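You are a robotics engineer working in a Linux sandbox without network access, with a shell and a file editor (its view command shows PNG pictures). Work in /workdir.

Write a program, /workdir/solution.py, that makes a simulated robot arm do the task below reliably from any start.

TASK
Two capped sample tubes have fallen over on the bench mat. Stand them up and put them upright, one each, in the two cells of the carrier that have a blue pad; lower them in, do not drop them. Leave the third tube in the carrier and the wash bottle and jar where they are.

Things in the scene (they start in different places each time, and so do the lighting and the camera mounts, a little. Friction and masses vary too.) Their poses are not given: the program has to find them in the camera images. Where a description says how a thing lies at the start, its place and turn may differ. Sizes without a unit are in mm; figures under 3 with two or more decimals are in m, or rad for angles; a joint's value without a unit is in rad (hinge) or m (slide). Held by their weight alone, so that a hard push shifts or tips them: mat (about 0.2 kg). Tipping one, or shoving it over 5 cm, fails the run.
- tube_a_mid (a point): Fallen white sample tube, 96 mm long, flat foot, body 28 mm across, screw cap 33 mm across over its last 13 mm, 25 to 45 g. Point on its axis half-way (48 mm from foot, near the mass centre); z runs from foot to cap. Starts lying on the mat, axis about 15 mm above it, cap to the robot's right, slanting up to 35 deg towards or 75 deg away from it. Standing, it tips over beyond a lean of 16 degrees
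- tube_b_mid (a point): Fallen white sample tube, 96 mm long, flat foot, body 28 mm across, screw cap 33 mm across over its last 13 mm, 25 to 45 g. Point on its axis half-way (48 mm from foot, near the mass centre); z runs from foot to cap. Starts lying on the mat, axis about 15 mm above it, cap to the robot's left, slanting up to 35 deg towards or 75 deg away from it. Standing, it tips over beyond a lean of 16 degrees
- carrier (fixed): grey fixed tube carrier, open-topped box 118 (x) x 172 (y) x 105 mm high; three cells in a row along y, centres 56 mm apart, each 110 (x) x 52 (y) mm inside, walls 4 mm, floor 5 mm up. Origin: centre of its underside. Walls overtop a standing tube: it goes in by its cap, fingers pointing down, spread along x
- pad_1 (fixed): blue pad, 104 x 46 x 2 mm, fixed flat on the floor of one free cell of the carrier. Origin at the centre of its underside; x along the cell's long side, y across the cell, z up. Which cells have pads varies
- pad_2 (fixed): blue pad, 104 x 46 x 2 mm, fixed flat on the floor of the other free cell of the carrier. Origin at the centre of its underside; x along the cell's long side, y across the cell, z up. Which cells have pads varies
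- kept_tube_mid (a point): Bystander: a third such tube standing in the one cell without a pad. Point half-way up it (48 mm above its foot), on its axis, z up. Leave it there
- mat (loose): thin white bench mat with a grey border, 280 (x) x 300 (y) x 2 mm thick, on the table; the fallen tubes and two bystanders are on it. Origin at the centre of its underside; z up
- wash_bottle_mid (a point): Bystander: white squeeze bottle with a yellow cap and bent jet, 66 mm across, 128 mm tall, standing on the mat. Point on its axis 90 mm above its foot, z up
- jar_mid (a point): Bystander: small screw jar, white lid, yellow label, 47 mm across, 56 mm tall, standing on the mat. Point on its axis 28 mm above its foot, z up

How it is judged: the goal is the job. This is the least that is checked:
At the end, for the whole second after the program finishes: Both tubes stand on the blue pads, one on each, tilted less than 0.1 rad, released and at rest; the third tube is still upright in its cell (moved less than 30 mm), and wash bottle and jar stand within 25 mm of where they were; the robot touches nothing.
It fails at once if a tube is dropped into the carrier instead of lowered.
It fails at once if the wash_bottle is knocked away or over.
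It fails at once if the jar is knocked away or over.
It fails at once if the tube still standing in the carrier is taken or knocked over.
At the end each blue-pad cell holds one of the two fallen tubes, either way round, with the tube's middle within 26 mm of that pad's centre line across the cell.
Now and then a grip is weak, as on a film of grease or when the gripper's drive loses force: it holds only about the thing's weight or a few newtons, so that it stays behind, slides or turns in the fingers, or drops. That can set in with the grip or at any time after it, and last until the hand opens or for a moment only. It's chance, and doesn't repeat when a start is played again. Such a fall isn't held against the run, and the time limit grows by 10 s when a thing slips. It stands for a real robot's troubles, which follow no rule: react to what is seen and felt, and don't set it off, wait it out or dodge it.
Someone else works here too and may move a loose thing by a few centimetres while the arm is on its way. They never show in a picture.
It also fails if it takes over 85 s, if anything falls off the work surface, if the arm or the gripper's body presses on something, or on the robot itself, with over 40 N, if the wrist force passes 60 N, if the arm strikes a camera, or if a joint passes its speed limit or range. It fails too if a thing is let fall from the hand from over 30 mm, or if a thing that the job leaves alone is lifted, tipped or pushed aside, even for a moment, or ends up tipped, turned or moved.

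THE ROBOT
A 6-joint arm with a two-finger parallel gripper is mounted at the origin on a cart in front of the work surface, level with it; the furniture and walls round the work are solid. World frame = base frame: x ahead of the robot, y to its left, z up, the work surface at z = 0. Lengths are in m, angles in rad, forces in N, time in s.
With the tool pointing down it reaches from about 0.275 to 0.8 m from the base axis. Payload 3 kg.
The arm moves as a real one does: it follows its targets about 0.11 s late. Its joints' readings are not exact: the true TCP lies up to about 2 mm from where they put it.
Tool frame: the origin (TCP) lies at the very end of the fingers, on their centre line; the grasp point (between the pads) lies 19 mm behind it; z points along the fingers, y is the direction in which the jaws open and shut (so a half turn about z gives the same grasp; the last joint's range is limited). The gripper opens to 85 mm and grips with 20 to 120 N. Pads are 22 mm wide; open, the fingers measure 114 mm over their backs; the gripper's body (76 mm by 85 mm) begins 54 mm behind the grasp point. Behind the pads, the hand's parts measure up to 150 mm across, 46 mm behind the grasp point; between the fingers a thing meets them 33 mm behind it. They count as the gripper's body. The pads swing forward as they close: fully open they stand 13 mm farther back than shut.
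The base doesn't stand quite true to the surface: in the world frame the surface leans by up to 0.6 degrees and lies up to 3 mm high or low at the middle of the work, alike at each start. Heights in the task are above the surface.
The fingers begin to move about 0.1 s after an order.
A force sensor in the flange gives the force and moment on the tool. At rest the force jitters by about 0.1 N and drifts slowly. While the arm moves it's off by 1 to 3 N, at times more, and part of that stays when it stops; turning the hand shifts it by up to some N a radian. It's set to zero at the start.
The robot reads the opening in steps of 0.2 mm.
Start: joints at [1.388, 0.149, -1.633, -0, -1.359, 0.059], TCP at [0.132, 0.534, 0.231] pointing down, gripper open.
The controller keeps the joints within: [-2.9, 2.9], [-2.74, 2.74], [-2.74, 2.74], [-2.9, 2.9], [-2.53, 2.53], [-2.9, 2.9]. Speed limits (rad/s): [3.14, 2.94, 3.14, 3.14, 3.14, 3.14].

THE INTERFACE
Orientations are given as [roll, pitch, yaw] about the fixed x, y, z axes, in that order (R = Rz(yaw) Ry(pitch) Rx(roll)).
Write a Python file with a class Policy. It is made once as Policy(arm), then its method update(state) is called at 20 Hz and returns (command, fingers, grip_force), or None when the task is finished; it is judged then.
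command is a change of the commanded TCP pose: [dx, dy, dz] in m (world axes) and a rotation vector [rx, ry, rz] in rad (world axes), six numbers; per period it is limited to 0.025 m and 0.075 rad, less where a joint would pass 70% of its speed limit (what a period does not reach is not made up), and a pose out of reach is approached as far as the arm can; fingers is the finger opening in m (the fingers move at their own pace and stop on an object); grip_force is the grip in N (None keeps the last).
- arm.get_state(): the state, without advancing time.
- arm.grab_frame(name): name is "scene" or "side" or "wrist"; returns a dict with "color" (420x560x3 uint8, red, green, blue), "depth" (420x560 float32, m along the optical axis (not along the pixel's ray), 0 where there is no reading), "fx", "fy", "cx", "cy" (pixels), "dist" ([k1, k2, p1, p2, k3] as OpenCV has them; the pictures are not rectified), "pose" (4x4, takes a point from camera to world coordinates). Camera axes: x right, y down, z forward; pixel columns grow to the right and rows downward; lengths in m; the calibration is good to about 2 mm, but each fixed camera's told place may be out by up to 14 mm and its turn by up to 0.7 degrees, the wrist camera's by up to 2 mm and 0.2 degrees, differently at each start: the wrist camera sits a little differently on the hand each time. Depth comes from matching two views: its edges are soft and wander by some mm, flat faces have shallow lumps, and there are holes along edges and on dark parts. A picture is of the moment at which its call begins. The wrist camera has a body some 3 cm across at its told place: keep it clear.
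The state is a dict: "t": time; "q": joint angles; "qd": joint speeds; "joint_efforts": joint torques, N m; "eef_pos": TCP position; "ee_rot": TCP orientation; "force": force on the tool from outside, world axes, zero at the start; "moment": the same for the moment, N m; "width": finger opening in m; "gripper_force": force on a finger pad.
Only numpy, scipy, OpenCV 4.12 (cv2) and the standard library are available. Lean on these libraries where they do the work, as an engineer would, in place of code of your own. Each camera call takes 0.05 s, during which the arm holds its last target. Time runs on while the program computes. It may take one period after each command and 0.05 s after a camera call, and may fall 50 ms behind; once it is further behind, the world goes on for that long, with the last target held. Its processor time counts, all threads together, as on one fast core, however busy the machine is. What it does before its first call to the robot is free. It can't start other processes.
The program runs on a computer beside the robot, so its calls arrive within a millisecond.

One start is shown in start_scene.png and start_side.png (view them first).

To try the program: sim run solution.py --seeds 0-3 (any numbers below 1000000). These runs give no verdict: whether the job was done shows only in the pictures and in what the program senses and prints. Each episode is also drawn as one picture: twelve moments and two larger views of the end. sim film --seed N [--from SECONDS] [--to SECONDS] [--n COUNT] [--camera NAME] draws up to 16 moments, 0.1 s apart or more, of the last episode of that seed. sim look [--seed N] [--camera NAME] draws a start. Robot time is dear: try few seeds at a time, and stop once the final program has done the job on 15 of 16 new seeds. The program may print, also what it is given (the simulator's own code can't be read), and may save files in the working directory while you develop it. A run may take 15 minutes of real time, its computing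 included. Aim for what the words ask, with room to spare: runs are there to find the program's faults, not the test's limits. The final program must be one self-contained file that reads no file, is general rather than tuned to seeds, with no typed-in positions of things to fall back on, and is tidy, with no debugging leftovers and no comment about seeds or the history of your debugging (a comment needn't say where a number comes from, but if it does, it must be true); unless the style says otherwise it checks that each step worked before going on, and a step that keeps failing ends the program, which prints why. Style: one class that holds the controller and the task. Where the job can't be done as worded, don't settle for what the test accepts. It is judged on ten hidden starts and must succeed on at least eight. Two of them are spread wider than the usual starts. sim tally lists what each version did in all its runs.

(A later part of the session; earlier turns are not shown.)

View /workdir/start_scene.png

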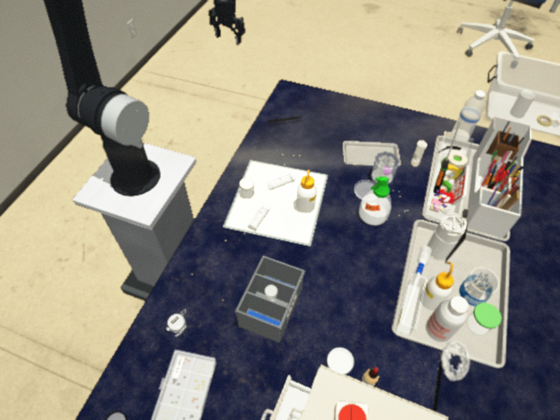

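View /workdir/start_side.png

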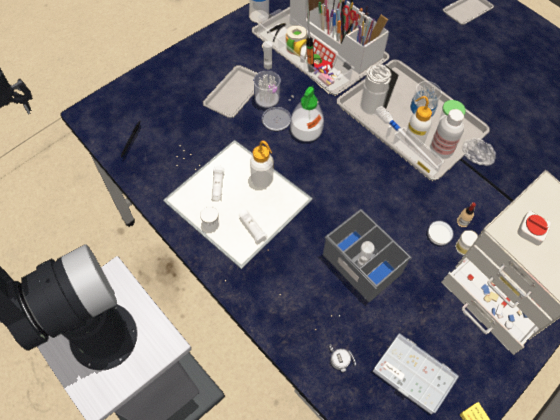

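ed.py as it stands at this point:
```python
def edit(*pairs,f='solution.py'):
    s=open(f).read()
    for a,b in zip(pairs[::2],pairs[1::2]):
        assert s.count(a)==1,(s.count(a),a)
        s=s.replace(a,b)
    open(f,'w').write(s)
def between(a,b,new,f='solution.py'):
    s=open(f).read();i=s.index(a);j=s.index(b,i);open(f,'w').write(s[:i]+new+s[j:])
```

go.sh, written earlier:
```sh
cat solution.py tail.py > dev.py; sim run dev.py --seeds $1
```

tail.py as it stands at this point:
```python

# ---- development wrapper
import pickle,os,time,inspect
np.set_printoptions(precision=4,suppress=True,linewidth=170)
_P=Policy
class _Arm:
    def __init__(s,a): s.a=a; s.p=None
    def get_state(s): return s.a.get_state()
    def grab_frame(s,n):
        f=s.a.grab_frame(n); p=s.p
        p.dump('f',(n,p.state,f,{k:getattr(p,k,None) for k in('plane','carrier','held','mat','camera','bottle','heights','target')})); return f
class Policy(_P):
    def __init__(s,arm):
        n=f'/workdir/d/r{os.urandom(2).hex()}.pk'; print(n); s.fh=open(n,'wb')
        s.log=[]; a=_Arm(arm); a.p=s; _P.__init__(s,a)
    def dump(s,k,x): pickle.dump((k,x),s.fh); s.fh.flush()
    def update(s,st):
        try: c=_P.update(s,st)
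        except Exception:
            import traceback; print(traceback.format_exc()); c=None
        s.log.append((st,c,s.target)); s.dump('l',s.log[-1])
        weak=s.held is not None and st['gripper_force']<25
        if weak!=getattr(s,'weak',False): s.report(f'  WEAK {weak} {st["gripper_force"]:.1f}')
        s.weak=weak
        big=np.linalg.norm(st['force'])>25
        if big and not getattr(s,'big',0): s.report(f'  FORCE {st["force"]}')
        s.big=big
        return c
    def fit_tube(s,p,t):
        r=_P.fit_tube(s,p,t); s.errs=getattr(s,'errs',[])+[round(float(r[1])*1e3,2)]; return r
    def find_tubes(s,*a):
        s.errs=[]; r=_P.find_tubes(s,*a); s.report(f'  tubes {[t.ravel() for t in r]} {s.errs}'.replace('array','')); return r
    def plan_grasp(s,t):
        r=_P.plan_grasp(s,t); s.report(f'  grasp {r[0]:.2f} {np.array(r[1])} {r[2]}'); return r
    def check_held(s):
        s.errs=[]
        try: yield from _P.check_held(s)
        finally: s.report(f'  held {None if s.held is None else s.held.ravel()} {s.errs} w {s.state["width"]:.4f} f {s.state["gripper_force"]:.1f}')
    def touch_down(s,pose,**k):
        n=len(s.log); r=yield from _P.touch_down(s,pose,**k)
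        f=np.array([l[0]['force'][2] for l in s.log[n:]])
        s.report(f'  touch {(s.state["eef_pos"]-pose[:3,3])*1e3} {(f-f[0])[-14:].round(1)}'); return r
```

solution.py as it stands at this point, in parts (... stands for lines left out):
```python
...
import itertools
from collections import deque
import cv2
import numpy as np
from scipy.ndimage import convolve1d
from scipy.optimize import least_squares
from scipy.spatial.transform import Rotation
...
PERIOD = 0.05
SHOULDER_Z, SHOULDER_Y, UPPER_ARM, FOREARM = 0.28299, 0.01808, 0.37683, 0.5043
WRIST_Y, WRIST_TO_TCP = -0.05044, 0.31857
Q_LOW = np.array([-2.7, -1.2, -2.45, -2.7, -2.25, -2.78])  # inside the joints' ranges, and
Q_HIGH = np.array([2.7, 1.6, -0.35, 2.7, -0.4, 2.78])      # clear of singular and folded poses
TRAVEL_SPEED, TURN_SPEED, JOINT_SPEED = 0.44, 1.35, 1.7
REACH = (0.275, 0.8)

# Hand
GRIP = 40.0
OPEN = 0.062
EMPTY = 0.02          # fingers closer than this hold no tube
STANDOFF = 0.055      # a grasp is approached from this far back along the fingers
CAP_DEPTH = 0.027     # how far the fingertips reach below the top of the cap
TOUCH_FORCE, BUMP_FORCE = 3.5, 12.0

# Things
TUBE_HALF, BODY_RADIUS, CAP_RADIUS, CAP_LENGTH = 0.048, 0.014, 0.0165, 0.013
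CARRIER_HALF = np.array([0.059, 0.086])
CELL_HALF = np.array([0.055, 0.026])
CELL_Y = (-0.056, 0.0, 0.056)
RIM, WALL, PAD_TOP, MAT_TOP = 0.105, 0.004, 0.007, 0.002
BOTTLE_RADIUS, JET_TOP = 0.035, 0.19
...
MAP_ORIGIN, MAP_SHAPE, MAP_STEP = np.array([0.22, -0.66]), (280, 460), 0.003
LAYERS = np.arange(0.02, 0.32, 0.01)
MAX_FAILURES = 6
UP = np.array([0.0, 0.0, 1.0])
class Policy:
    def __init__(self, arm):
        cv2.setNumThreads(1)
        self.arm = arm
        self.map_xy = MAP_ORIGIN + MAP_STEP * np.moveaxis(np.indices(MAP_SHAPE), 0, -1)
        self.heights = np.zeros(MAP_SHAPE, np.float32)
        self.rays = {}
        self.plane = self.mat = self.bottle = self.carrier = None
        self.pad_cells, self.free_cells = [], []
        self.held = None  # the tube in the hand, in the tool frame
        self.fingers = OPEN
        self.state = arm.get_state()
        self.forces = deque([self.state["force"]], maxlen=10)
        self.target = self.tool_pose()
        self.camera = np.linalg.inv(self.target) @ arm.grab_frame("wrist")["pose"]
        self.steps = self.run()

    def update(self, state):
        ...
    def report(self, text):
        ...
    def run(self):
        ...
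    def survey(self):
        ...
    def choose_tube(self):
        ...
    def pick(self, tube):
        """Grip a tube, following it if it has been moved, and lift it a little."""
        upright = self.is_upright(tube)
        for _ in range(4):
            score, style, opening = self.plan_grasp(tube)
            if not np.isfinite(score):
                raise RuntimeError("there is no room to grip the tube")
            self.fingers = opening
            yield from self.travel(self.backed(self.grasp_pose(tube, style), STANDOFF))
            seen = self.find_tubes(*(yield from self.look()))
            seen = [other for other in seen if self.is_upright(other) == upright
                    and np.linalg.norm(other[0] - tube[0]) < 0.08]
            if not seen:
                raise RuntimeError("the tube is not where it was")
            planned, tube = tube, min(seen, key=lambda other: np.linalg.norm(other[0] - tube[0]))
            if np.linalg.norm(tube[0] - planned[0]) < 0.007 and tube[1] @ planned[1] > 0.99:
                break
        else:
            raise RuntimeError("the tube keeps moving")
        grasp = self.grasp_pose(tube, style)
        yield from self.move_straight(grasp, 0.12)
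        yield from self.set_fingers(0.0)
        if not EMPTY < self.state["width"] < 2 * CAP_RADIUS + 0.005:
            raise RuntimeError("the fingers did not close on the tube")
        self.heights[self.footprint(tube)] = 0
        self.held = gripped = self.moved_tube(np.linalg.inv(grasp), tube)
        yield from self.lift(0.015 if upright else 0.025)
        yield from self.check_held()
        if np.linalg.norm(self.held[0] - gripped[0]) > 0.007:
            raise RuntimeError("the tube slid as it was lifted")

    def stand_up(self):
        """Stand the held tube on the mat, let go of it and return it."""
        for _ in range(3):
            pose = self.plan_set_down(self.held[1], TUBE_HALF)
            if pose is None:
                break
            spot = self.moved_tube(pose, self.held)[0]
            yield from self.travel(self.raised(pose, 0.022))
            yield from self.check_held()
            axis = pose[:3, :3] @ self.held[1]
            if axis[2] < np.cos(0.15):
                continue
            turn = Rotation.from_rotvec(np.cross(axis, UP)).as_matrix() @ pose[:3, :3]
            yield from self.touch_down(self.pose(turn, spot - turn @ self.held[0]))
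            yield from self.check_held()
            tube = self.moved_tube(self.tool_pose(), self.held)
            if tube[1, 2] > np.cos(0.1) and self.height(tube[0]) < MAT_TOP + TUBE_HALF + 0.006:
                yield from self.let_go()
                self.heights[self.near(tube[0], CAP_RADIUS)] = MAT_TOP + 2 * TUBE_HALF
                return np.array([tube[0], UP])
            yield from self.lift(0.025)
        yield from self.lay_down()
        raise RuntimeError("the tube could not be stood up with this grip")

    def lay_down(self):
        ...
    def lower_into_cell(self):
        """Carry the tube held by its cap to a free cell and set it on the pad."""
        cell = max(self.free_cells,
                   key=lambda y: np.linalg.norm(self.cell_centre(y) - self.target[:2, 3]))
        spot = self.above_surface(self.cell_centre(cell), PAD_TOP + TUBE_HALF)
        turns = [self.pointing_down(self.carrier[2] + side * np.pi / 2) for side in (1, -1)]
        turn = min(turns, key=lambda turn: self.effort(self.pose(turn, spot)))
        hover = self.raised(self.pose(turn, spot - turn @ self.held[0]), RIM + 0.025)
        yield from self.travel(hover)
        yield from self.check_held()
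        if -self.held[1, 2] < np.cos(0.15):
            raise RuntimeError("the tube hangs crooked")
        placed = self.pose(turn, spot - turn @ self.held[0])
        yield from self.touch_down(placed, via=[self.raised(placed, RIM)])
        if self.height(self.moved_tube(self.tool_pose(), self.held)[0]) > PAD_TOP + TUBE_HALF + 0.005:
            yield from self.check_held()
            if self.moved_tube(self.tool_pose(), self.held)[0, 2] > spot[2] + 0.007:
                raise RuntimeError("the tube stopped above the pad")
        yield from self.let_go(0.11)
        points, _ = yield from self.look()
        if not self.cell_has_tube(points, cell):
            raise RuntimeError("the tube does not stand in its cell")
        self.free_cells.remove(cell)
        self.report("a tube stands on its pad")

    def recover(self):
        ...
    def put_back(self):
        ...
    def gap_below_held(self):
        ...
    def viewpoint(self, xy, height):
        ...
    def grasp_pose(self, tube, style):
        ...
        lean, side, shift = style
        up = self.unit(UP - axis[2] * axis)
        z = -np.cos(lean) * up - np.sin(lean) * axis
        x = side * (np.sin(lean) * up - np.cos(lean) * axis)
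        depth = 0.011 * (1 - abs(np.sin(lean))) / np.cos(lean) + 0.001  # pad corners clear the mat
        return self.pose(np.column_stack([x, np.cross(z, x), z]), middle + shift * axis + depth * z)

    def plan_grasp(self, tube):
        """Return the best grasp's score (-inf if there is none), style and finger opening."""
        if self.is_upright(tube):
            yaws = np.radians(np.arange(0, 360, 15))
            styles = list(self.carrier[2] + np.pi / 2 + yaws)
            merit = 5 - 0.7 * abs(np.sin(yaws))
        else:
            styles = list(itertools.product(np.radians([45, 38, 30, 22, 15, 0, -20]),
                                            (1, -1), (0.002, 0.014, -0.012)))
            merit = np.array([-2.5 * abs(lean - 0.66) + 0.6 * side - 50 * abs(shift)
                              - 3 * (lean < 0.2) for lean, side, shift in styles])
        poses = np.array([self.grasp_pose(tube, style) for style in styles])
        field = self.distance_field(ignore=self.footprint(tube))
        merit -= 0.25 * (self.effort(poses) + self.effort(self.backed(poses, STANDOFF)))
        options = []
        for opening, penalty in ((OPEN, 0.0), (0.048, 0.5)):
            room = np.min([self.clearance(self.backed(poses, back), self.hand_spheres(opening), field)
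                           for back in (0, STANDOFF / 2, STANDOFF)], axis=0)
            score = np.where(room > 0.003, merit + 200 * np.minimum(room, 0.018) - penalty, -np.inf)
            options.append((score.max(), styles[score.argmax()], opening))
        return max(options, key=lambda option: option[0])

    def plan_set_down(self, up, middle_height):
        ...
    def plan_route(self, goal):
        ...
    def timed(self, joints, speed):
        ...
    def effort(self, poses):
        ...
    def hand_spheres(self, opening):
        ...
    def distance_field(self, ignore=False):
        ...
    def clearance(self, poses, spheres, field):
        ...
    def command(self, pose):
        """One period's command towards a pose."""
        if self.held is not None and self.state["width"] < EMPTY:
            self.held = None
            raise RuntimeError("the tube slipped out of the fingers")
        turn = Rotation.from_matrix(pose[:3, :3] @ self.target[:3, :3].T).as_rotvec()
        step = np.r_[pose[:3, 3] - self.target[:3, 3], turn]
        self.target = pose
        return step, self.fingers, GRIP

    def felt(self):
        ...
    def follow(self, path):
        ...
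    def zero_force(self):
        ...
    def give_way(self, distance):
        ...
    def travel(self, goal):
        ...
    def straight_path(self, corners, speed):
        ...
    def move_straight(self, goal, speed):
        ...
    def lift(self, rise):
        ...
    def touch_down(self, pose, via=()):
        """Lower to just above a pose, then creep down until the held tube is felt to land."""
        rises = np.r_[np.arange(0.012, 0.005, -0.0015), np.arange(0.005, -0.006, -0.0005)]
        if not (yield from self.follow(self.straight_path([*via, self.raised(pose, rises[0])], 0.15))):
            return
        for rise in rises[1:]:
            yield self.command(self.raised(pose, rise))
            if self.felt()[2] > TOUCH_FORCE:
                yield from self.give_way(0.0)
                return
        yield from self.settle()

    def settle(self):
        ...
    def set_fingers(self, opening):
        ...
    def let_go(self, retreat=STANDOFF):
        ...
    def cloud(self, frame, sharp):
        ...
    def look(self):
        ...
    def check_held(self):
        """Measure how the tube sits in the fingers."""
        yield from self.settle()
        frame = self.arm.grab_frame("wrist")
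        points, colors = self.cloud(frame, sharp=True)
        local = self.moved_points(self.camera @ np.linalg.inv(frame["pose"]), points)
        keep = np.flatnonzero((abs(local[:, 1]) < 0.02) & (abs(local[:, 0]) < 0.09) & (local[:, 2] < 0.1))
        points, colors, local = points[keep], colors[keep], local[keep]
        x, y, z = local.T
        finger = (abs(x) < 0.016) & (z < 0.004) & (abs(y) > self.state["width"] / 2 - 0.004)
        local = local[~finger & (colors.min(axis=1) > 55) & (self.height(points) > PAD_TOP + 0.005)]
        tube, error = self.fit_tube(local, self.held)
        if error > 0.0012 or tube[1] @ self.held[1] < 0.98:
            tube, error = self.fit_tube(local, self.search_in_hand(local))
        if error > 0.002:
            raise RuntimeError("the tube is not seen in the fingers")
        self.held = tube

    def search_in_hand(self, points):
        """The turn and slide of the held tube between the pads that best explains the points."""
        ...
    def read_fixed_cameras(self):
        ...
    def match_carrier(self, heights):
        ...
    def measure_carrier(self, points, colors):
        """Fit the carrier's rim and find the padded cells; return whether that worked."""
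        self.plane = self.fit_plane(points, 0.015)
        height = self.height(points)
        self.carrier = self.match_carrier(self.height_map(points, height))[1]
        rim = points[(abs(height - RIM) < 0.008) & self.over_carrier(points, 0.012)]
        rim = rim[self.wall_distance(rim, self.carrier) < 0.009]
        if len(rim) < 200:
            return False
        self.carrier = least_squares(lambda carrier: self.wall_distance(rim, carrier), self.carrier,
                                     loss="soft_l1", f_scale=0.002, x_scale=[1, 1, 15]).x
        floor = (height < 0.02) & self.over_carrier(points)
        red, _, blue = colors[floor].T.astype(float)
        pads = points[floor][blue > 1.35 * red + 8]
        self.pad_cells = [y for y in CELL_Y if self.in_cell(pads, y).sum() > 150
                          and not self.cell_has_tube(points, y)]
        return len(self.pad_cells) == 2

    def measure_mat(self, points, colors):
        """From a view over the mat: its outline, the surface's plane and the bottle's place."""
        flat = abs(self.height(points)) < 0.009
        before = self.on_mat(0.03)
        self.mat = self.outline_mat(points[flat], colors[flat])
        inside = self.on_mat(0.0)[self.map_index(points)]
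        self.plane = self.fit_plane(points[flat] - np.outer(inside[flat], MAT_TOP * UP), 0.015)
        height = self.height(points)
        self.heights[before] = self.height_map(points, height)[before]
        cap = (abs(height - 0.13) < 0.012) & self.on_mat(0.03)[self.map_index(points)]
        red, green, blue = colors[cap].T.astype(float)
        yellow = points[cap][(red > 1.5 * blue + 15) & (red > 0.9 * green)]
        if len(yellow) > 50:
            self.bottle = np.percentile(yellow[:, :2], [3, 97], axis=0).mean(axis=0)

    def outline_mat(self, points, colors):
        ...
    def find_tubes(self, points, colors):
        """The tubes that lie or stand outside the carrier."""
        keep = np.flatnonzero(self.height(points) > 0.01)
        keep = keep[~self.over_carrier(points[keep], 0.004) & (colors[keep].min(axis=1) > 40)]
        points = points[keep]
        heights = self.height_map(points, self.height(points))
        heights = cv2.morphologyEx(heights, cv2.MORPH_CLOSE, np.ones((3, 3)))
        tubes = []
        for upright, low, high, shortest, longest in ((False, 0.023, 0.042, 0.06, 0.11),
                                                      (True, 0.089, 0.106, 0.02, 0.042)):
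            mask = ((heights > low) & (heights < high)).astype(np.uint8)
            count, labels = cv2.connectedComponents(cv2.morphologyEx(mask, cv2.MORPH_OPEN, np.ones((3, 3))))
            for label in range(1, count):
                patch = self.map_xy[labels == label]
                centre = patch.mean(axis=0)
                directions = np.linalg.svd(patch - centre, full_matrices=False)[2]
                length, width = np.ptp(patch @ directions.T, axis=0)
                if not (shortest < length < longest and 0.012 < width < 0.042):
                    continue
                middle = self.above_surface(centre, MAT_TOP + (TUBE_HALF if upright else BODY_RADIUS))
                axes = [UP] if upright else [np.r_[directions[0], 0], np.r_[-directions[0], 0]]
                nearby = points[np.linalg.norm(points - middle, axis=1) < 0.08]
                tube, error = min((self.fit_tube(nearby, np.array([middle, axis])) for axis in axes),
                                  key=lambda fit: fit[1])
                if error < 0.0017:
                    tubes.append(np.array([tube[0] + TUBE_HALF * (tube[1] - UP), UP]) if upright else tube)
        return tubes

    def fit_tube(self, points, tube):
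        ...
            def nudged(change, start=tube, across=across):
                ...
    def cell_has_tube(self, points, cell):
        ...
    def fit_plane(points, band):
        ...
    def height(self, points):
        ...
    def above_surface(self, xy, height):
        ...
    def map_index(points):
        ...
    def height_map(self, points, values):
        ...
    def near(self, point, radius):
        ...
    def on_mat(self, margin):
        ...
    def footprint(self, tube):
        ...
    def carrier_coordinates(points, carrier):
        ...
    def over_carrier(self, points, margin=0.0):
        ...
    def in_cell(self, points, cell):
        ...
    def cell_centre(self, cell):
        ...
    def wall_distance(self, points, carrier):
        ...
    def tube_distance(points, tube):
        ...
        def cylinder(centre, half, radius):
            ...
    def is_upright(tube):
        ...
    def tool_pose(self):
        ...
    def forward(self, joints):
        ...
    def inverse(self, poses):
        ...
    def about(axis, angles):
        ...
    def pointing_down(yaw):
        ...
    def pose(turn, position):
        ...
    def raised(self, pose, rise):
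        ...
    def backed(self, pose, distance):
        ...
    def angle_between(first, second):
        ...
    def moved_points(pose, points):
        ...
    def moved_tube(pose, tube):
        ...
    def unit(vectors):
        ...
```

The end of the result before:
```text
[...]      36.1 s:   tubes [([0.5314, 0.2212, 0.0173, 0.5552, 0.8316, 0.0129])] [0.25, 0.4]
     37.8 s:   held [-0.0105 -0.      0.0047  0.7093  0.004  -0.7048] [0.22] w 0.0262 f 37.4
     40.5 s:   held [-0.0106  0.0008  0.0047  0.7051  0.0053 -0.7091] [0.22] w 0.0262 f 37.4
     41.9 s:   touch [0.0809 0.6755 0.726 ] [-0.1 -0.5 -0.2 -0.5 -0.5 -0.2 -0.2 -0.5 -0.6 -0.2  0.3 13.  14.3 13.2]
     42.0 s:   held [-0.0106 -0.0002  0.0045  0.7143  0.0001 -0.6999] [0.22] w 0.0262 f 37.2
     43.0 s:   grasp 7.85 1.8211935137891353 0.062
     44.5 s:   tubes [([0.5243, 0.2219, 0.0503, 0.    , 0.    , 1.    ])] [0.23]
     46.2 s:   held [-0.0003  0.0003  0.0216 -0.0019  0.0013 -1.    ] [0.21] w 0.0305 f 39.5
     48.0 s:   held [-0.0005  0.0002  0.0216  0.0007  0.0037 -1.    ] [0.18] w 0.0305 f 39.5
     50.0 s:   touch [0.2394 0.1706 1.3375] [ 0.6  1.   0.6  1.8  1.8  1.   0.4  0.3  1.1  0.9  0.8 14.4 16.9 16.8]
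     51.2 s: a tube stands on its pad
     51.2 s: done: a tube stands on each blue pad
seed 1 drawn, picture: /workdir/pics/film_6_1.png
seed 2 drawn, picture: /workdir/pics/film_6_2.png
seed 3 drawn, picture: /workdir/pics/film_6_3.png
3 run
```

```bash
cd /workdir; python3 - <<'E'
from ed import *
edit('if error < 0.0017:','if error < 0.0009:',
'''        if np.linalg.norm(self.held[0] - gripped[0]) > 0.007:
            raise RuntimeError("the tube slid as it was lifted")
''','''        if np.linalg.norm(self.held[0] - gripped[0]) > 0.008 or self.held[1] @ gripped[1] < np.cos(0.2):
            raise RuntimeError("the tube slid as it was lifted")
        if self.state["gripper_force"] < GRIP / 2:
            raise RuntimeError("the grip is weak")
''',
'''            turn = Rotation.from_rotvec(np.cross(axis, UP)).as_matrix() @ pose[:3, :3]
            yield from self.touch_down(self.pose(turn, spot - turn @ self.held[0]))''','''            yield from self.touch_down(self.upright_pose(pose[:3, :3], spot))''',
'''            axis = pose[:3, :3] @ self.held[1]
            if axis[2] < np.cos(0.15):''','''            if self.moved_tube(pose, self.held)[1, 2] < np.cos(0.15):''',
'''        hover = self.raised(self.pose(turn, spot - turn @ self.held[0]), RIM + 0.025)
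        yield from self.travel(hover)
        yield from self.check_held()
        if -self.held[1, 2] < np.cos(0.15):
            raise RuntimeError("the tube hangs crooked")
        placed = self.pose(turn, spot - turn @ self.held[0])
''','''        yield from self.travel(self.raised(self.upright_pose(turn, spot), RIM + 0.025))
        self.fit_rim((yield from self.check_held()))
        if -self.held[1, 2] < np.cos(0.25):
            raise RuntimeError("the tube hangs crooked")
        spot[:2] = self.cell_centre(cell)
        placed = self.upright_pose(turn, spot)
''',
'''    def plan_grasp(self''','''    def upright_pose(self, turn, middle):
        """Tool pose, turned about as given, that has the held tube upright at a place."""
        turn = Rotation.align_vectors([UP], [turn @ self.held[1]])[0].as_matrix() @ turn
        return self.pose(turn, middle - turn @ self.held[0])

    def plan_grasp(self''',
'np.minimum(room, 0.018)','np.minimum(room, 0.016)',
'np.r_[np.arange(0.012, 0.005, -0.0015), np.arange(0.005, -0.006, -0.0005)]','np.r_[np.arange(0.014, 0.007, -0.0015), np.arange(0.007, -0.005, -0.0005)]',
'"""Measure how the tube sits in the fingers."""','"""Measure how the tube sits in the fingers; return all the points in view."""',
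'''        points, colors, local = points[keep], colors[keep], local[keep]
''','''        height, colors, local = self.height(points[keep]), colors[keep], local[keep]
''','(self.height(points) > PAD_TOP + 0.005)]','(height > PAD_TOP + 0.005)]',
'''        self.held = tube

''','''        self.held = tube
        return points

''',
'if error > 0.0012 or','if error > 0.0006 or','if error > 0.002:','if error > 0.0012:',
'''        return step, self.fingers, GRIP''','''        if self.held is None:
            self.grip = GRIP
        elif self.state["gripper_force"] < GRIP / 2:
            self.grip = HARD_GRIP
        return step, self.fingers, self.grip''',
'''        self.fingers = OPEN
''','''        self.fingers, self.grip = OPEN, GRIP
''','GRIP = 40.0\n','GRIP = 40.0\nHARD_GRIP = 90.0      # ordered when the force on the pads is felt to fade\n')
between('        rim = points[(abs(height - RIM)','        floor =','''        if not self.fit_rim(points):
            return False
''')
edit('''    def measure_mat(''','''    def fit_rim(self, points):
        """Refine the carrier's pose; return whether enough of its rim is in view."""
        rim = points[(abs(self.height(points) - RIM) < 0.008) & self.over_carrier(points, 0.012)]
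        rim = rim[self.wall_distance(rim, self.carrier) < 0.009]
        if len(rim) < 200:
            return False
        self.carrier = least_squares(lambda carrier: self.wall_distance(rim, carrier), self.carrier,
                                     loss="soft_l1", f_scale=0.002, x_scale=[1, 1, 15]).x
        return True

    def measure_mat(''')
edit('try: yield from _P.check_held(s)','try: return (yield from _P.check_held(s))','''    def plan_grasp''','''    def fit_rim(s,p):
        c=s.carrier; r=_P.fit_rim(s,p); s.report(f'  rim {r} {s.carrier} {(s.carrier-c)*1e3}'); return r
    def plan_grasp''',"r=_P.plan_grasp(s,t); s.report(f'  grasp {r[0]:.2f} {np.array(r[1])} {r[2]}'); return r","""r=_P.plan_grasp(s,t)
        if (inspect.currentframe().f_back.f_code.co_name=='pick' and t[1,2]<.9) or r[0]<0: s.report(f'  grasp {r[0]:.2f} {np.array(r[1])} {r[2]}')
        return r""",'[-14:]','[-7:]',f='tail.py')
E
sh go.sh 4-9
```

```text
seed 4: ran (43.25 s, 0.5 s of it while the program computed)
  peaks (forces smoothed over 0.04 s; joint_speed as a share of its limit): {'wrist_N': 10.51, 'joint_speed': 0.57}
  printed:
    /workdir/d/r1463.pk
      3.2 s:   rim True [ 0.6183 -0.316  -0.2601] [-3.7213 -4.0466  1.7438]
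      4.7 s:   tubes [([ 0.4458,  0.0361,  0.0142,  0.0203, -0.9997,  0.0128]), ([0.4998, 0.2012, 0.0144, 0.8255, 0.5642, 0.0176])] [0.72, 0.43, 0.38, 0.64]
      4.7 s:   grasp 3.01 [0.6632 1.     0.002 ] 0.062
      6.8 s:   tubes [([ 0.4477,  0.0371,  0.0159,  0.0142, -0.9997,  0.0193]), ([0.5023, 0.2024, 0.0164, 0.8303, 0.5567, 0.0244])] [0.71, 0.26, 0.4, 0.75]
      8.5 s:   held [ 0.0008  0.0002 -0.0053 -0.7851 -0.001  -0.6193] [0.22] w 0.0260 f 40.7
     11.0 s:   held [ 0.001   0.0002 -0.0052 -0.7848 -0.0011 -0.6198] [0.23] w 0.0260 f 40.7
     12.4 s:   touch [0.2807 0.2998 1.9828] [-0.1 -0.3  0.2  1.9 10.2 11.6 10.9]
     12.5 s:   held [ 0.0009  0.0002 -0.0052 -0.7832 -0.0007 -0.6218] [0.24] w 0.0260 f 41.4
     15.5 s:   tubes [([0.4561, 0.0414, 0.0481, 0.    , 0.    , 1.    ])] [0.24]
     17.2 s:   held [ 0.0009 -0.0001  0.0214  0.013   0.007  -0.9999] [0.19] w 0.0303 f 39.5
     19.0 s:   held [ 0.001  -0.0001  0.0215  0.012   0.0075 -0.9999] [0.19] w 0.0303 f 39.5
     19.0 s:   rim True [ 0.6181 -0.3178 -0.2607] [-0.1718 -1.723  -0.6506]
     21.1 s:   touch [ 0.2541 -0.0027  1.9795] [-0.2  0.5  0.6  1.8  9.2  9.2  9.4]
     22.4 s: a tube stands on its pad
     24.5 s:   tubes [([0.4994, 0.2005, 0.0145, 0.8292, 0.5587, 0.0146])] [0.39, 0.81]
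     24.5 s:   grasp 2.15 [ 0.6632 -1.      0.002 ] 0.062
     26.1 s:   tubes [([0.4987, 0.1979, 0.0155, 0.8294, 0.5585, 0.014 ])] [0.24, 0.47]
     27.8 s:   held [-0.0015  0.0002 -0.0039  0.7897  0.0032 -0.6134] [0.22] w 0.0260 f 42.1
     30.1 s:   held [-0.0016  0.0002 -0.004   0.7909  0.0049 -0.6119] [0.23] w 0.0260 f 42.2
     31.6 s:   touch [-0.1945  0.0152  1.2513] [ 0.1  0.1  0.2 -0.   3.4  4.6  3.7]
     31.7 s:   held [-0.0016  0.0002 -0.004   0.7908  0.0006 -0.6121] [0.22] w 0.0260 f 42.3
     34.5 s:   tubes [([0.5256, 0.1902, 0.048 , 0.    , 0.    , 1.    ])] [0.24]
     36.2 s:   held [ 0.0002  0.0005  0.0213 -0.0047 -0.005  -1.    ] [0.2] w 0.0305 f 39.5
     38.5 s:   held [ 0.0002  0.0005  0.0213 -0.0054 -0.0051 -1.    ] [0.2] w 0.0305 f 39.5
     38.5 s:   rim True [ 0.6184 -0.3173 -0.2573] [0.273  0.5099 3.4429]
     40.6 s:   touch [0.3646 0.2697 1.8527] [-0.1  0.1  0.1 -0.3  9.   9.4  9.4]
     41.9 s: a tube stands on its pad
     41.9 s: done: a tube stands on each blue pad
seed 5: ran (44.58 s, 0.53 s of it while the program computed)
  peaks (forces smoothed over 0.04 s; joint_speed as a share of its limit): {'wrist_N': 13.21, 'joint_speed': 0.53}
  printed:
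    /workdir/d/rbd47.pk
      3.1 s:   rim True [ 0.6015 -0.3127 -0.3678] [ -2.5375  -0.68   -18.759 ]
      4.5 s:   tubes [([ 0.4477,  0.1037,  0.0167, -0.2121,  0.9766,  0.0346]), ([ 0.4768, -0.0471,  0.0156,  0.5548, -0.8319,  0.0106])] [0.69, 0.35, 0.38, 0.68]
      4.5 s:   grasp 3.00 [0.6632 1.     0.002 ] 0.062
      6.7 s:   tubes [([ 0.4469,  0.0992,  0.0165, -0.195 ,  0.9805,  0.0245]), ([ 0.4757, -0.0507,  0.016 ,  0.5478, -0.8364,  0.0186])] [0.71, 0.24, 0.37, 0.76]
      8.4 s:   held [ 0.0018  0.0006 -0.0047 -0.7843 -0.0031 -0.6204] [0.23] w 0.0259 f 41.9
     10.8 s:   held [ 0.0018  0.0006 -0.0047 -0.7836 -0.0018 -0.6213] [0.23] w 0.0259 f 41.9
     12.6 s:   touch [ 0.3029  0.3308 -1.3071] [-0.7 -0.9 -1.1 -0.7  5.2  8.9  6.4]
     12.7 s:   held [ 0.0017  0.0006 -0.0048 -0.7823 -0.003  -0.6229] [0.25] w 0.0259 f 42.3
     15.1 s:   tubes [([0.4388, 0.097 , 0.0493, 0.    , 0.    , 1.    ])] [0.23]
     16.8 s:   held [ 0.0004 -0.0006  0.0215 -0.0071  0.0306 -0.9995] [0.2] w 0.0305 f 39.5
     19.1 s:   held [ 0.0003 -0.0006  0.0216 -0.0047  0.0351 -0.9994] [0.2] w 0.0305 f 39.5
     19.1 s:   rim True [ 0.6015 -0.3114 -0.3629] [0.0265 1.2384 4.9255]
     21.4 s:   touch [-0.0239 -0.5058  0.689 ] [0.8 0.8 1.  1.  6.8 9.3 9.2]
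     22.6 s: a tube stands on its pad
     24.4 s:   tubes [([ 0.4769, -0.047 ,  0.0158,  0.5574, -0.8302,  0.0101])] [0.42, 0.62]
     24.4 s:   grasp 2.89 [0.6632 1.     0.002 ] 0.062
     26.8 s:   tubes [([ 0.4764, -0.0446,  0.0169,  0.5535, -0.8327,  0.0157])] [0.25, 0.73, 1.9]
     28.5 s:   held [ 0.0007  0.0007 -0.0049 -0.7846 -0.0021 -0.62  ] [0.23] w 0.0259 f 41.1
     31.3 s:   held [ 0.0011  0.0006 -0.0047 -0.784  -0.0044 -0.6208] [0.24] w 0.0259 f 41.1
     33.0 s:   touch [ 0.0666 -0.13   -0.9684] [-0.4 -0.3 -1.3  1.   3.8  5.6  4.8]
     33.1 s:   held [ 0.0012  0.0007 -0.0046 -0.7858 -0.0025 -0.6185] [0.25] w 0.0259 f 41.4
     35.7 s:   tubes [([0.4725, 0.0806, 0.0491, 0.    , 0.    , 1.    ])] [0.22]
     37.0 s:   WEAK True 5.2
     37.2 s:   WEAK False 88.6
     37.4 s:   held [ 0.0012  0.0021  0.0231  0.0057 -0.031  -0.9995] [0.2] w 0.0290 f 88.6
     39.7 s:   held [ 0.0012  0.0019  0.0232  0.0083 -0.0257 -0.9996] [0.19] w 0.0290 f 88.7
     39.7 s:   rim True [ 0.602  -0.3105 -0.3647] [ 0.5004  0.9109 -1.845 ]
     41.9 s:   touch [0.3381 0.427  0.5871] [0.2 0.1 0.2 0.6 6.6 9.5 9.7]
     43.2 s: a tube stands on its pad
     43.2 s: done: a tube stands on each blue pad
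seed 6: ran (51.05 s, 0.7 s of it while the program computed)
  peaks (forces smoothed over 0.04 s; joint_speed as a share of its limit): {'wrist_N': 16.42, 'joint_speed': 0.56}
  printed:
    /workdir/d/ree63.pk
      2.8 s:   rim True [ 0.4299 -0.2257 -0.1365] [-0.1468 -3.7066 38.0102]
      4.3 s:   tubes [([ 0.4625,  0.1037,  0.0171,  0.6386, -0.7694,  0.0125]), ([0.4669, 0.2514, 0.0178, 0.6836, 0.7297, 0.0156])] [0.39, 0.78, 0.41, 0.63]
      4.3 s:   grasp 2.94 [0.6632 1.     0.002 ] 0.062
      6.5 s:   tubes [([ 0.4653,  0.1052,  0.0179,  0.6386, -0.7694,  0.0177]), ([0.4709, 0.253 , 0.0185, 0.6903, 0.7232, 0.0222])] [0.26, 0.69, 0.32, 0.69]
      7.9 s:   WEAK True 4.6
      8.2 s:   held None [] w 0.0171 f 0.5
      8.2 s: step failed: the tube slipped out of the fingers
      8.2 s:   WEAK False 0.5
     11.4 s:   tubes [([ 0.4628,  0.1053,  0.017 ,  0.6405, -0.7679,  0.0056]), ([0.4684, 0.2532, 0.0175, 0.6912, 0.7226, 0.0122])] [0.4, 0.73, 0.4, 0.74, 1.51]
     11.4 s:   grasp 2.94 [0.6632 1.     0.002 ] 0.062
     13.7 s:   tubes [([ 0.4663,  0.1059,  0.0179,  0.6407, -0.7676,  0.0175]), ([0.4704, 0.2526, 0.0185, 0.6866, 0.7267, 0.0225])] [0.28, 0.66, 0.3, 0.7]
     15.4 s:   held [ 0.002   0.0006 -0.004  -0.7858  0.0043 -0.6184] [0.24] w 0.0259 f 41.7
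     18.6 s:   WEAK True 19.6
     18.9 s:   held [ 0.002   0.0007 -0.0041 -0.7856  0.0015 -0.6187] [0.24] w 0.0268 f 14.4
     20.7 s:   WEAK False 89.5
     20.7 s:   touch [ 0.3583  0.5185 -3.1898] [ 2.   2.4  2.4  2.4  3.3  2.5 14.5]
     20.8 s:   held [-0.0022  0.0007 -0.0066 -0.7829 -0.0002 -0.6221] [0.26] w 0.0246 f 89.1
     23.4 s:   tubes [([ 0.4563,  0.2402,  0.018 , -0.6867, -0.7262, -0.0336]), ([0.47  , 0.1156, 0.051 , 0.    , 0.    , 1.    ])] [0.33, 0.32, 1.82, 0.25]
     25.1 s:   held [ 0.0003 -0.0002  0.0212  0.0012  0.0257 -0.9997] [0.21] w 0.0303 f 39.5
     26.9 s:   held [ 0.0004 -0.0001  0.0212 -0.0002  0.0268 -0.9996] [0.21] w 0.0303 f 39.5
     26.9 s:   rim True [ 0.43   -0.2261 -0.1329] [ 0.1571 -0.3696  3.5969]
     29.1 s:   touch [0.1084 0.0412 1.054 ] [-1.1 -0.4  0.1  0.1  6.3 13.7 14.1]
     30.4 s: a tube stands on its pad
     32.5 s:   tubes [([0.4681, 0.253 , 0.0175, 0.6835, 0.7298, 0.0163])] [0.39, 0.7, 1.06, 1.56]
     32.5 s:   grasp 2.17 [ 0.6632 -1.      0.002 ] 0.062
     33.9 s:   tubes [([0.4692, 0.2508, 0.0183, 0.6868, 0.7268, 0.0103])] [0.25, 0.53]
     35.6 s:   held [-0.0014  0.0008 -0.0041  0.7867  0.003  -0.6174] [0.22] w 0.0259 f 40.6
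     38.0 s:   held [-0.0015  0.0009 -0.0042  0.7862  0.0003 -0.6179] [0.2] w 0.0259 f 40.6
     39.5 s:   touch [-0.4346 -0.176  -0.3041] [-0.3 -0.3 -0.4 -0.4  7.2  9.6  9.2]
     39.6 s:   held [-0.0014  0.001  -0.0042  0.7906 -0.0028 -0.6123] [0.22] w 0.0259 f 41.1
     42.6 s:   tubes [([0.4896, 0.2614, 0.0512, 0.    , 0.    , 1.    ])] [0.24]
     44.3 s:   held [-0.0007  0.001   0.0213 -0.0083  0.     -1.    ] [0.21] w 0.0309 f 39.5
     46.1 s:   held [-0.0009  0.0009  0.0213 -0.0036 -0.0003 -1.    ] [0.21] w 0.0309 f 39.5
     46.1 s:   rim True [ 0.4304 -0.2254 -0.1354] [ 0.4115  0.6267 -2.4996]
     48.4 s:   touch [ 0.1349 -0.6656  0.8699] [ 0.1 -0.2  0.3  1.2 14.5 16.8 16.7]
     49.7 s: a tube stands on its pad
     49.7 s: done: a tube stands on each blue pad
seed 7: ran (42.18 s, 0.48 s of it while the program computed)
  peaks (forces smoothed over 0.04 s; joint_speed as a share of its limit): {'wrist_N': 15.16, 'joint_speed': 0.53}
  printed:
    /workdir/d/r139e.pk
      3.0 s:   rim True [ 0.4802 -0.2992  0.2566] [-3.8187  0.8    -5.1588]
      4.6 s:   tubes [([ 0.4212,  0.1145,  0.0168, -0.6461, -0.7628,  0.027 ]), ([0.5125, 0.2591, 0.0162, 0.5487, 0.8358, 0.0193])] [0.81, 0.39, 0.4, 0.75]
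      4.6 s:   grasp 2.96 [0.5236 1.     0.002 ] 0.062
      6.1 s:   tubes [([ 0.4236,  0.1144,  0.0171, -0.6568, -0.7536,  0.0246])] [0.73, 0.26]
      7.9 s:   held [ 0.0021 -0.0004 -0.0051 -0.8634 -0.0011 -0.5046] [0.23] w 0.0259 f 41.0
     10.3 s:   held [ 0.0023 -0.0004 -0.005  -0.8631 -0.0009 -0.505 ] [0.24] w 0.0259 f 41.0
     11.7 s:   touch [0.3375 0.2813 1.8211] [ 0.6  0.9  0.9  0.3  9.5 14.5 12.5]
     11.8 s:   held [ 0.0025 -0.0004 -0.0049 -0.8632 -0.0009 -0.5049] [0.24] w 0.0259 f 41.7
     14.5 s:   tubes [([0.4349, 0.113 , 0.0503, 0.    , 0.    , 1.    ])] [0.23]
     16.2 s:   held [ 0.0004 -0.0004  0.0215  0.0078  0.0026 -1.    ] [0.22] w 0.0303 f 39.5
     18.1 s:   held [ 0.0005 -0.0004  0.0215  0.0033  0.0089 -1.    ] [0.2] w 0.0303 f 39.5
     18.1 s:   rim True [ 0.4812 -0.3011  0.261 ] [ 1.0486 -1.8903  4.3479]
     20.4 s:   touch [ 0.1724 -0.2183  0.477 ] [ 1.1  0.8  1.1  2.4 11.3 12.1 12.2]
     21.7 s: a tube stands on its pad
     23.5 s:   tubes [([0.5135, 0.2604, 0.0162, 0.5591, 0.8289, 0.0194])] [0.43, 0.76]
     23.5 s:   grasp 2.13 [ 0.6632 -1.      0.002 ] 0.062
     25.0 s:   tubes [([0.5139, 0.2578, 0.0173, 0.5473, 0.8369, 0.0109])] [0.26, 0.48]
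     26.8 s:   held [-0.0016 -0.0003 -0.0039  0.7871  0.     -0.6168] [0.22] w 0.0259 f 41.7
     29.5 s:   held [-0.0016 -0.0003 -0.0039  0.7863  0.0042 -0.6178] [0.19] w 0.0259 f 41.7
     30.9 s:   touch [-1.2441  0.8804  1.0101] [-0.2  0.3  0.1 -0.   5.5  6.   2.5]
     31.0 s:   held [-0.0016 -0.0005 -0.0039  0.788   0.0031 -0.6157] [0.2] w 0.0259 f 41.9
     33.8 s:   tubes [([0.47  , 0.1316, 0.0502, 0.    , 0.    , 1.    ])] [0.25]
     35.5 s:   held [-0.0006 -0.0007  0.0214  0.0004  0.0066 -1.    ] [0.21] w 0.0305 f 39.5
     37.2 s:   held [-0.0006 -0.0003  0.0214  0.001   0.0015 -1.    ] [0.2] w 0.0305 f 39.5
     37.2 s:   rim True [ 0.4803 -0.3002  0.262 ] [-0.9566  0.9402  0.974 ]
     39.5 s:   touch [0.2359 0.166  0.3222] [ 0.7  0.2 -0.1 -0.5 13.2 15.1 15. ]
     40.8 s: a tube stands on its pad
     40.8 s: done: a tube stands on each blue pad
seed 8: ran (43.88 s, 0.53 s of it while the program computed)
  peaks (forces smoothed over 0.04 s; joint_speed as a share of its limit): {'wrist_N': 12.62, 'joint_speed': 0.53}
  printed:
    /workdir/d/r479e.pk
      3.0 s:   rim True [ 0.4962 -0.2982 -0.1042] [  0.1719  -4.2093 -16.9564]
      4.6 s:   tubes [([ 0.428 ,  0.2173,  0.0174, -0.1611,  0.9867,  0.0217]), ([ 0.4696,  0.0486,  0.0167,  0.0163, -0.9997,  0.0178])] [0.71, 0.38, 0.8, 0.45, 1.88]
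      4.6 s:   grasp 3.02 [0.6632 1.     0.002 ] 0.062
      6.8 s:   tubes [([ 0.4301,  0.2195,  0.0179, -0.1543,  0.9875,  0.0309]), ([ 0.472 ,  0.0492,  0.0171,  0.0182, -0.9997,  0.0171])] [0.57, 0.45, 0.68, 0.28]
      8.4 s:   held [ 0.001  -0.0007 -0.005  -0.7844 -0.0039 -0.6203] [0.25] w 0.0260 f 40.9
     10.8 s:   held [ 0.001  -0.0005 -0.0051 -0.7847 -0.0021 -0.6199] [0.24] w 0.0260 f 40.9
     12.3 s:   touch [ 0.3319 -0.0072  1.4812] [ 0.5 -0.   0.3  1.8 10.4 10.9  9.5]
     12.4 s:   held [ 0.001  -0.0006 -0.005  -0.7811 -0.0054 -0.6244] [0.26] w 0.0260 f 41.5
     15.3 s:   tubes [([0.4926, 0.0595, 0.0501, 0.    , 0.    , 1.    ])] [0.24]
     17.0 s:   held [ 0.0009  0.0001  0.0216  0.0072 -0.0156 -0.9999] [0.2] w 0.0305 f 39.5
     18.9 s:   held [ 0.0009  0.      0.0216  0.0082 -0.017  -0.9998] [0.22] w 0.0305 f 39.5
     18.9 s:   rim True [ 0.4969 -0.2997 -0.1031] [ 0.7636 -1.4729  1.101 ]
     21.2 s:   touch [ 0.242  -0.0744  0.0481] [0.6 0.6 0.5 0.2 5.  9.4 9.3]
     22.6 s: a tube stands on its pad
     24.6 s:   tubes [([ 0.428 ,  0.2163,  0.0173, -0.1568,  0.9872,  0.0296])] [0.77, 0.44, 1.56]
     24.6 s:   grasp 2.97 [0.6632 1.     0.002 ] 0.062
     26.8 s:   tubes [([ 0.4301,  0.2153,  0.0166, -0.1561,  0.9874,  0.025 ])] [0.72, 0.27]
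     28.6 s:   held [ 0.0014 -0.0006 -0.0047 -0.7851 -0.0033 -0.6194] [0.25] w 0.0259 f 41.9
     31.1 s:   held [ 0.0013 -0.0006 -0.0049 -0.785  -0.0047 -0.6195] [0.24] w 0.0259 f 41.9
     32.5 s:   touch [-1.076   0.6498  1.7573] [ 0.  -0.   0.6  0.4 13.8 14.3 11.8]
     32.6 s:   held [ 0.0013 -0.0005 -0.0049 -0.7876 -0.0047 -0.6162] [0.25] w 0.0259 f 42.8
     35.2 s:   tubes [([0.4332, 0.2402, 0.0506, 0.    , 0.    , 1.    ])] [0.22, 1.81]
     36.9 s:   held [ 0.0005 -0.0005  0.0215  0.0064 -0.0009 -1.    ] [0.21] w 0.0303 f 39.5
     38.9 s:   held [ 0.0005 -0.0008  0.0215  0.0063  0.0031 -1.    ] [0.21] w 0.0303 f 39.5
     38.9 s:   rim True [ 0.4972 -0.2981 -0.1043] [ 0.2826  1.5636 -1.2207]
     41.2 s:   touch [-0.0684 -0.5032  0.0974] [ 0.6  0.2  0.1  0.1  6.8 12.1 10. ]
     42.5 s: a tube stands on its pad
     42.5 s: done: a tube stands on each blue pad
seed 9: ran (43.34 s, 0.49 s of it while the program computed)
  peaks (forces smoothed over 0.04 s; joint_speed as a share of its limit): {'wrist_N': 12.04, 'joint_speed': 0.53}
  printed:
    /workdir/d/rb453.pk
      2.7 s:   rim True [ 0.5735 -0.184   0.3323] [ -0.4709  -4.033  -16.8015]
      4.1 s:   tubes [([ 0.4186,  0.2108,  0.0172, -0.4828,  0.8753,  0.0274]), ([ 0.5059,  0.0817,  0.0164,  0.8762, -0.4816,  0.0171])] [0.67, 0.45, 0.39, 0.67]
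      4.1 s:   grasp 3.01 [0.6632 1.     0.002 ] 0.062
      6.2 s:   tubes [([ 0.419 ,  0.2084,  0.0169, -0.4677,  0.8836,  0.0231]), ([ 0.5055,  0.08  ,  0.0165,  0.8819, -0.4711,  0.0182])] [0.75, 0.28, 0.32, 0.74]
      7.9 s:   held [ 0.0007  0.001  -0.0054 -0.7839 -0.0034 -0.6209] [0.25] w 0.0260 f 41.1
     10.3 s:   held [ 0.0008  0.0009 -0.0054 -0.7838 -0.0028 -0.621 ] [0.24] w 0.0260 f 41.1
     11.8 s:   touch [0.2841 0.3633 1.1104] [ 0.9  0.8  0.2 -0.   4.8 10.1  6.8]
     11.9 s:   held [ 0.001   0.001  -0.0053 -0.7826 -0.0018 -0.6225] [0.24] w 0.0260 f 41.5
     14.6 s:   tubes [([0.403 , 0.2047, 0.0506, 0.    , 0.    , 1.    ])] [0.21]
     16.3 s:   held [ 0.0006  0.0001  0.0214 -0.0166  0.0228 -0.9996] [0.19] w 0.0303 f 39.5
     18.1 s:   held [ 0.0006 -0.      0.0214 -0.0159  0.0239 -0.9996] [0.2] w 0.0303 f 39.5
     18.1 s:   rim True [ 0.5746 -0.1832  0.335 ] [1.0491 0.8459 2.7579]
     20.4 s:   touch [ 0.413  -0.2173  0.9076] [ 0.   0.3  0.2  3.2 10.4 11.7 11.7]
     21.7 s: a tube stands on its pad
     23.6 s:   tubes [([ 0.5054,  0.0822,  0.0163,  0.8849, -0.4656,  0.0151])] [0.38, 0.82]
     23.6 s:   grasp 0.51 [0.7854 1.     0.014 ] 0.048
     26.7 s:   tubes [([ 0.5062,  0.0838,  0.0171,  0.8829, -0.4693,  0.0133])] [0.25, 0.67]
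     28.4 s:   held [ 0.0097  0.001   0.005  -0.7069 -0.0039 -0.7073] [0.25] w 0.0262 f 38.4
     31.4 s:   held [ 0.0094  0.001   0.005  -0.726  -0.0001 -0.6877] [0.25] w 0.0268 f 14.4
     31.4 s:   WEAK True 14.4
     31.5 s:   WEAK False 76.4
     32.8 s:   touch [0.4326 0.5408 1.7269] [-0.4 -0.1 -0.2 -0.   8.3 11.9 10.7]
     32.9 s:   held [ 0.0101  0.0009  0.0061 -0.7398  0.0046 -0.6728] [0.25] w 0.0244 f 89.7
     35.4 s:   tubes [([0.4907, 0.0623, 0.0501, 0.    , 0.    , 1.    ])] [0.23]
     37.1 s:   held [ 0.0008 -0.0001  0.0214 -0.0039  0.0221 -0.9997] [0.2] w 0.0305 f 39.5
     38.4 s:   held [ 0.001  -0.0001  0.0215 -0.0061  0.0267 -0.9996] [0.21] w 0.0305 f 39.5
     38.4 s:   rim True [ 0.5747 -0.1825  0.3378] [0.0742 0.6872 2.7933]
     40.7 s:   touch [0.4504 0.3068 0.7152] [ 1.   1.5  1.3  1.9 10.7 13.4 13.6]
     42.0 s: a tube stands on its pad
     42.0 s: done: a tube stands on each blue pad
seed 4 drawn, picture: /workdir/pics/film_12_4.png
seed 5 drawn, picture: /workdir/pics/film_12_5.png
seed 6 drawn, picture: /workdir/pics/film_12_6.png
seed 7 drawn, picture: /workdir/pics/film_12_7.png
seed 8 drawn, picture: /workdir/pics/film_12_8.png
seed 9 drawn, picture: /workdir/pics/film_12_9.png
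6 run
```

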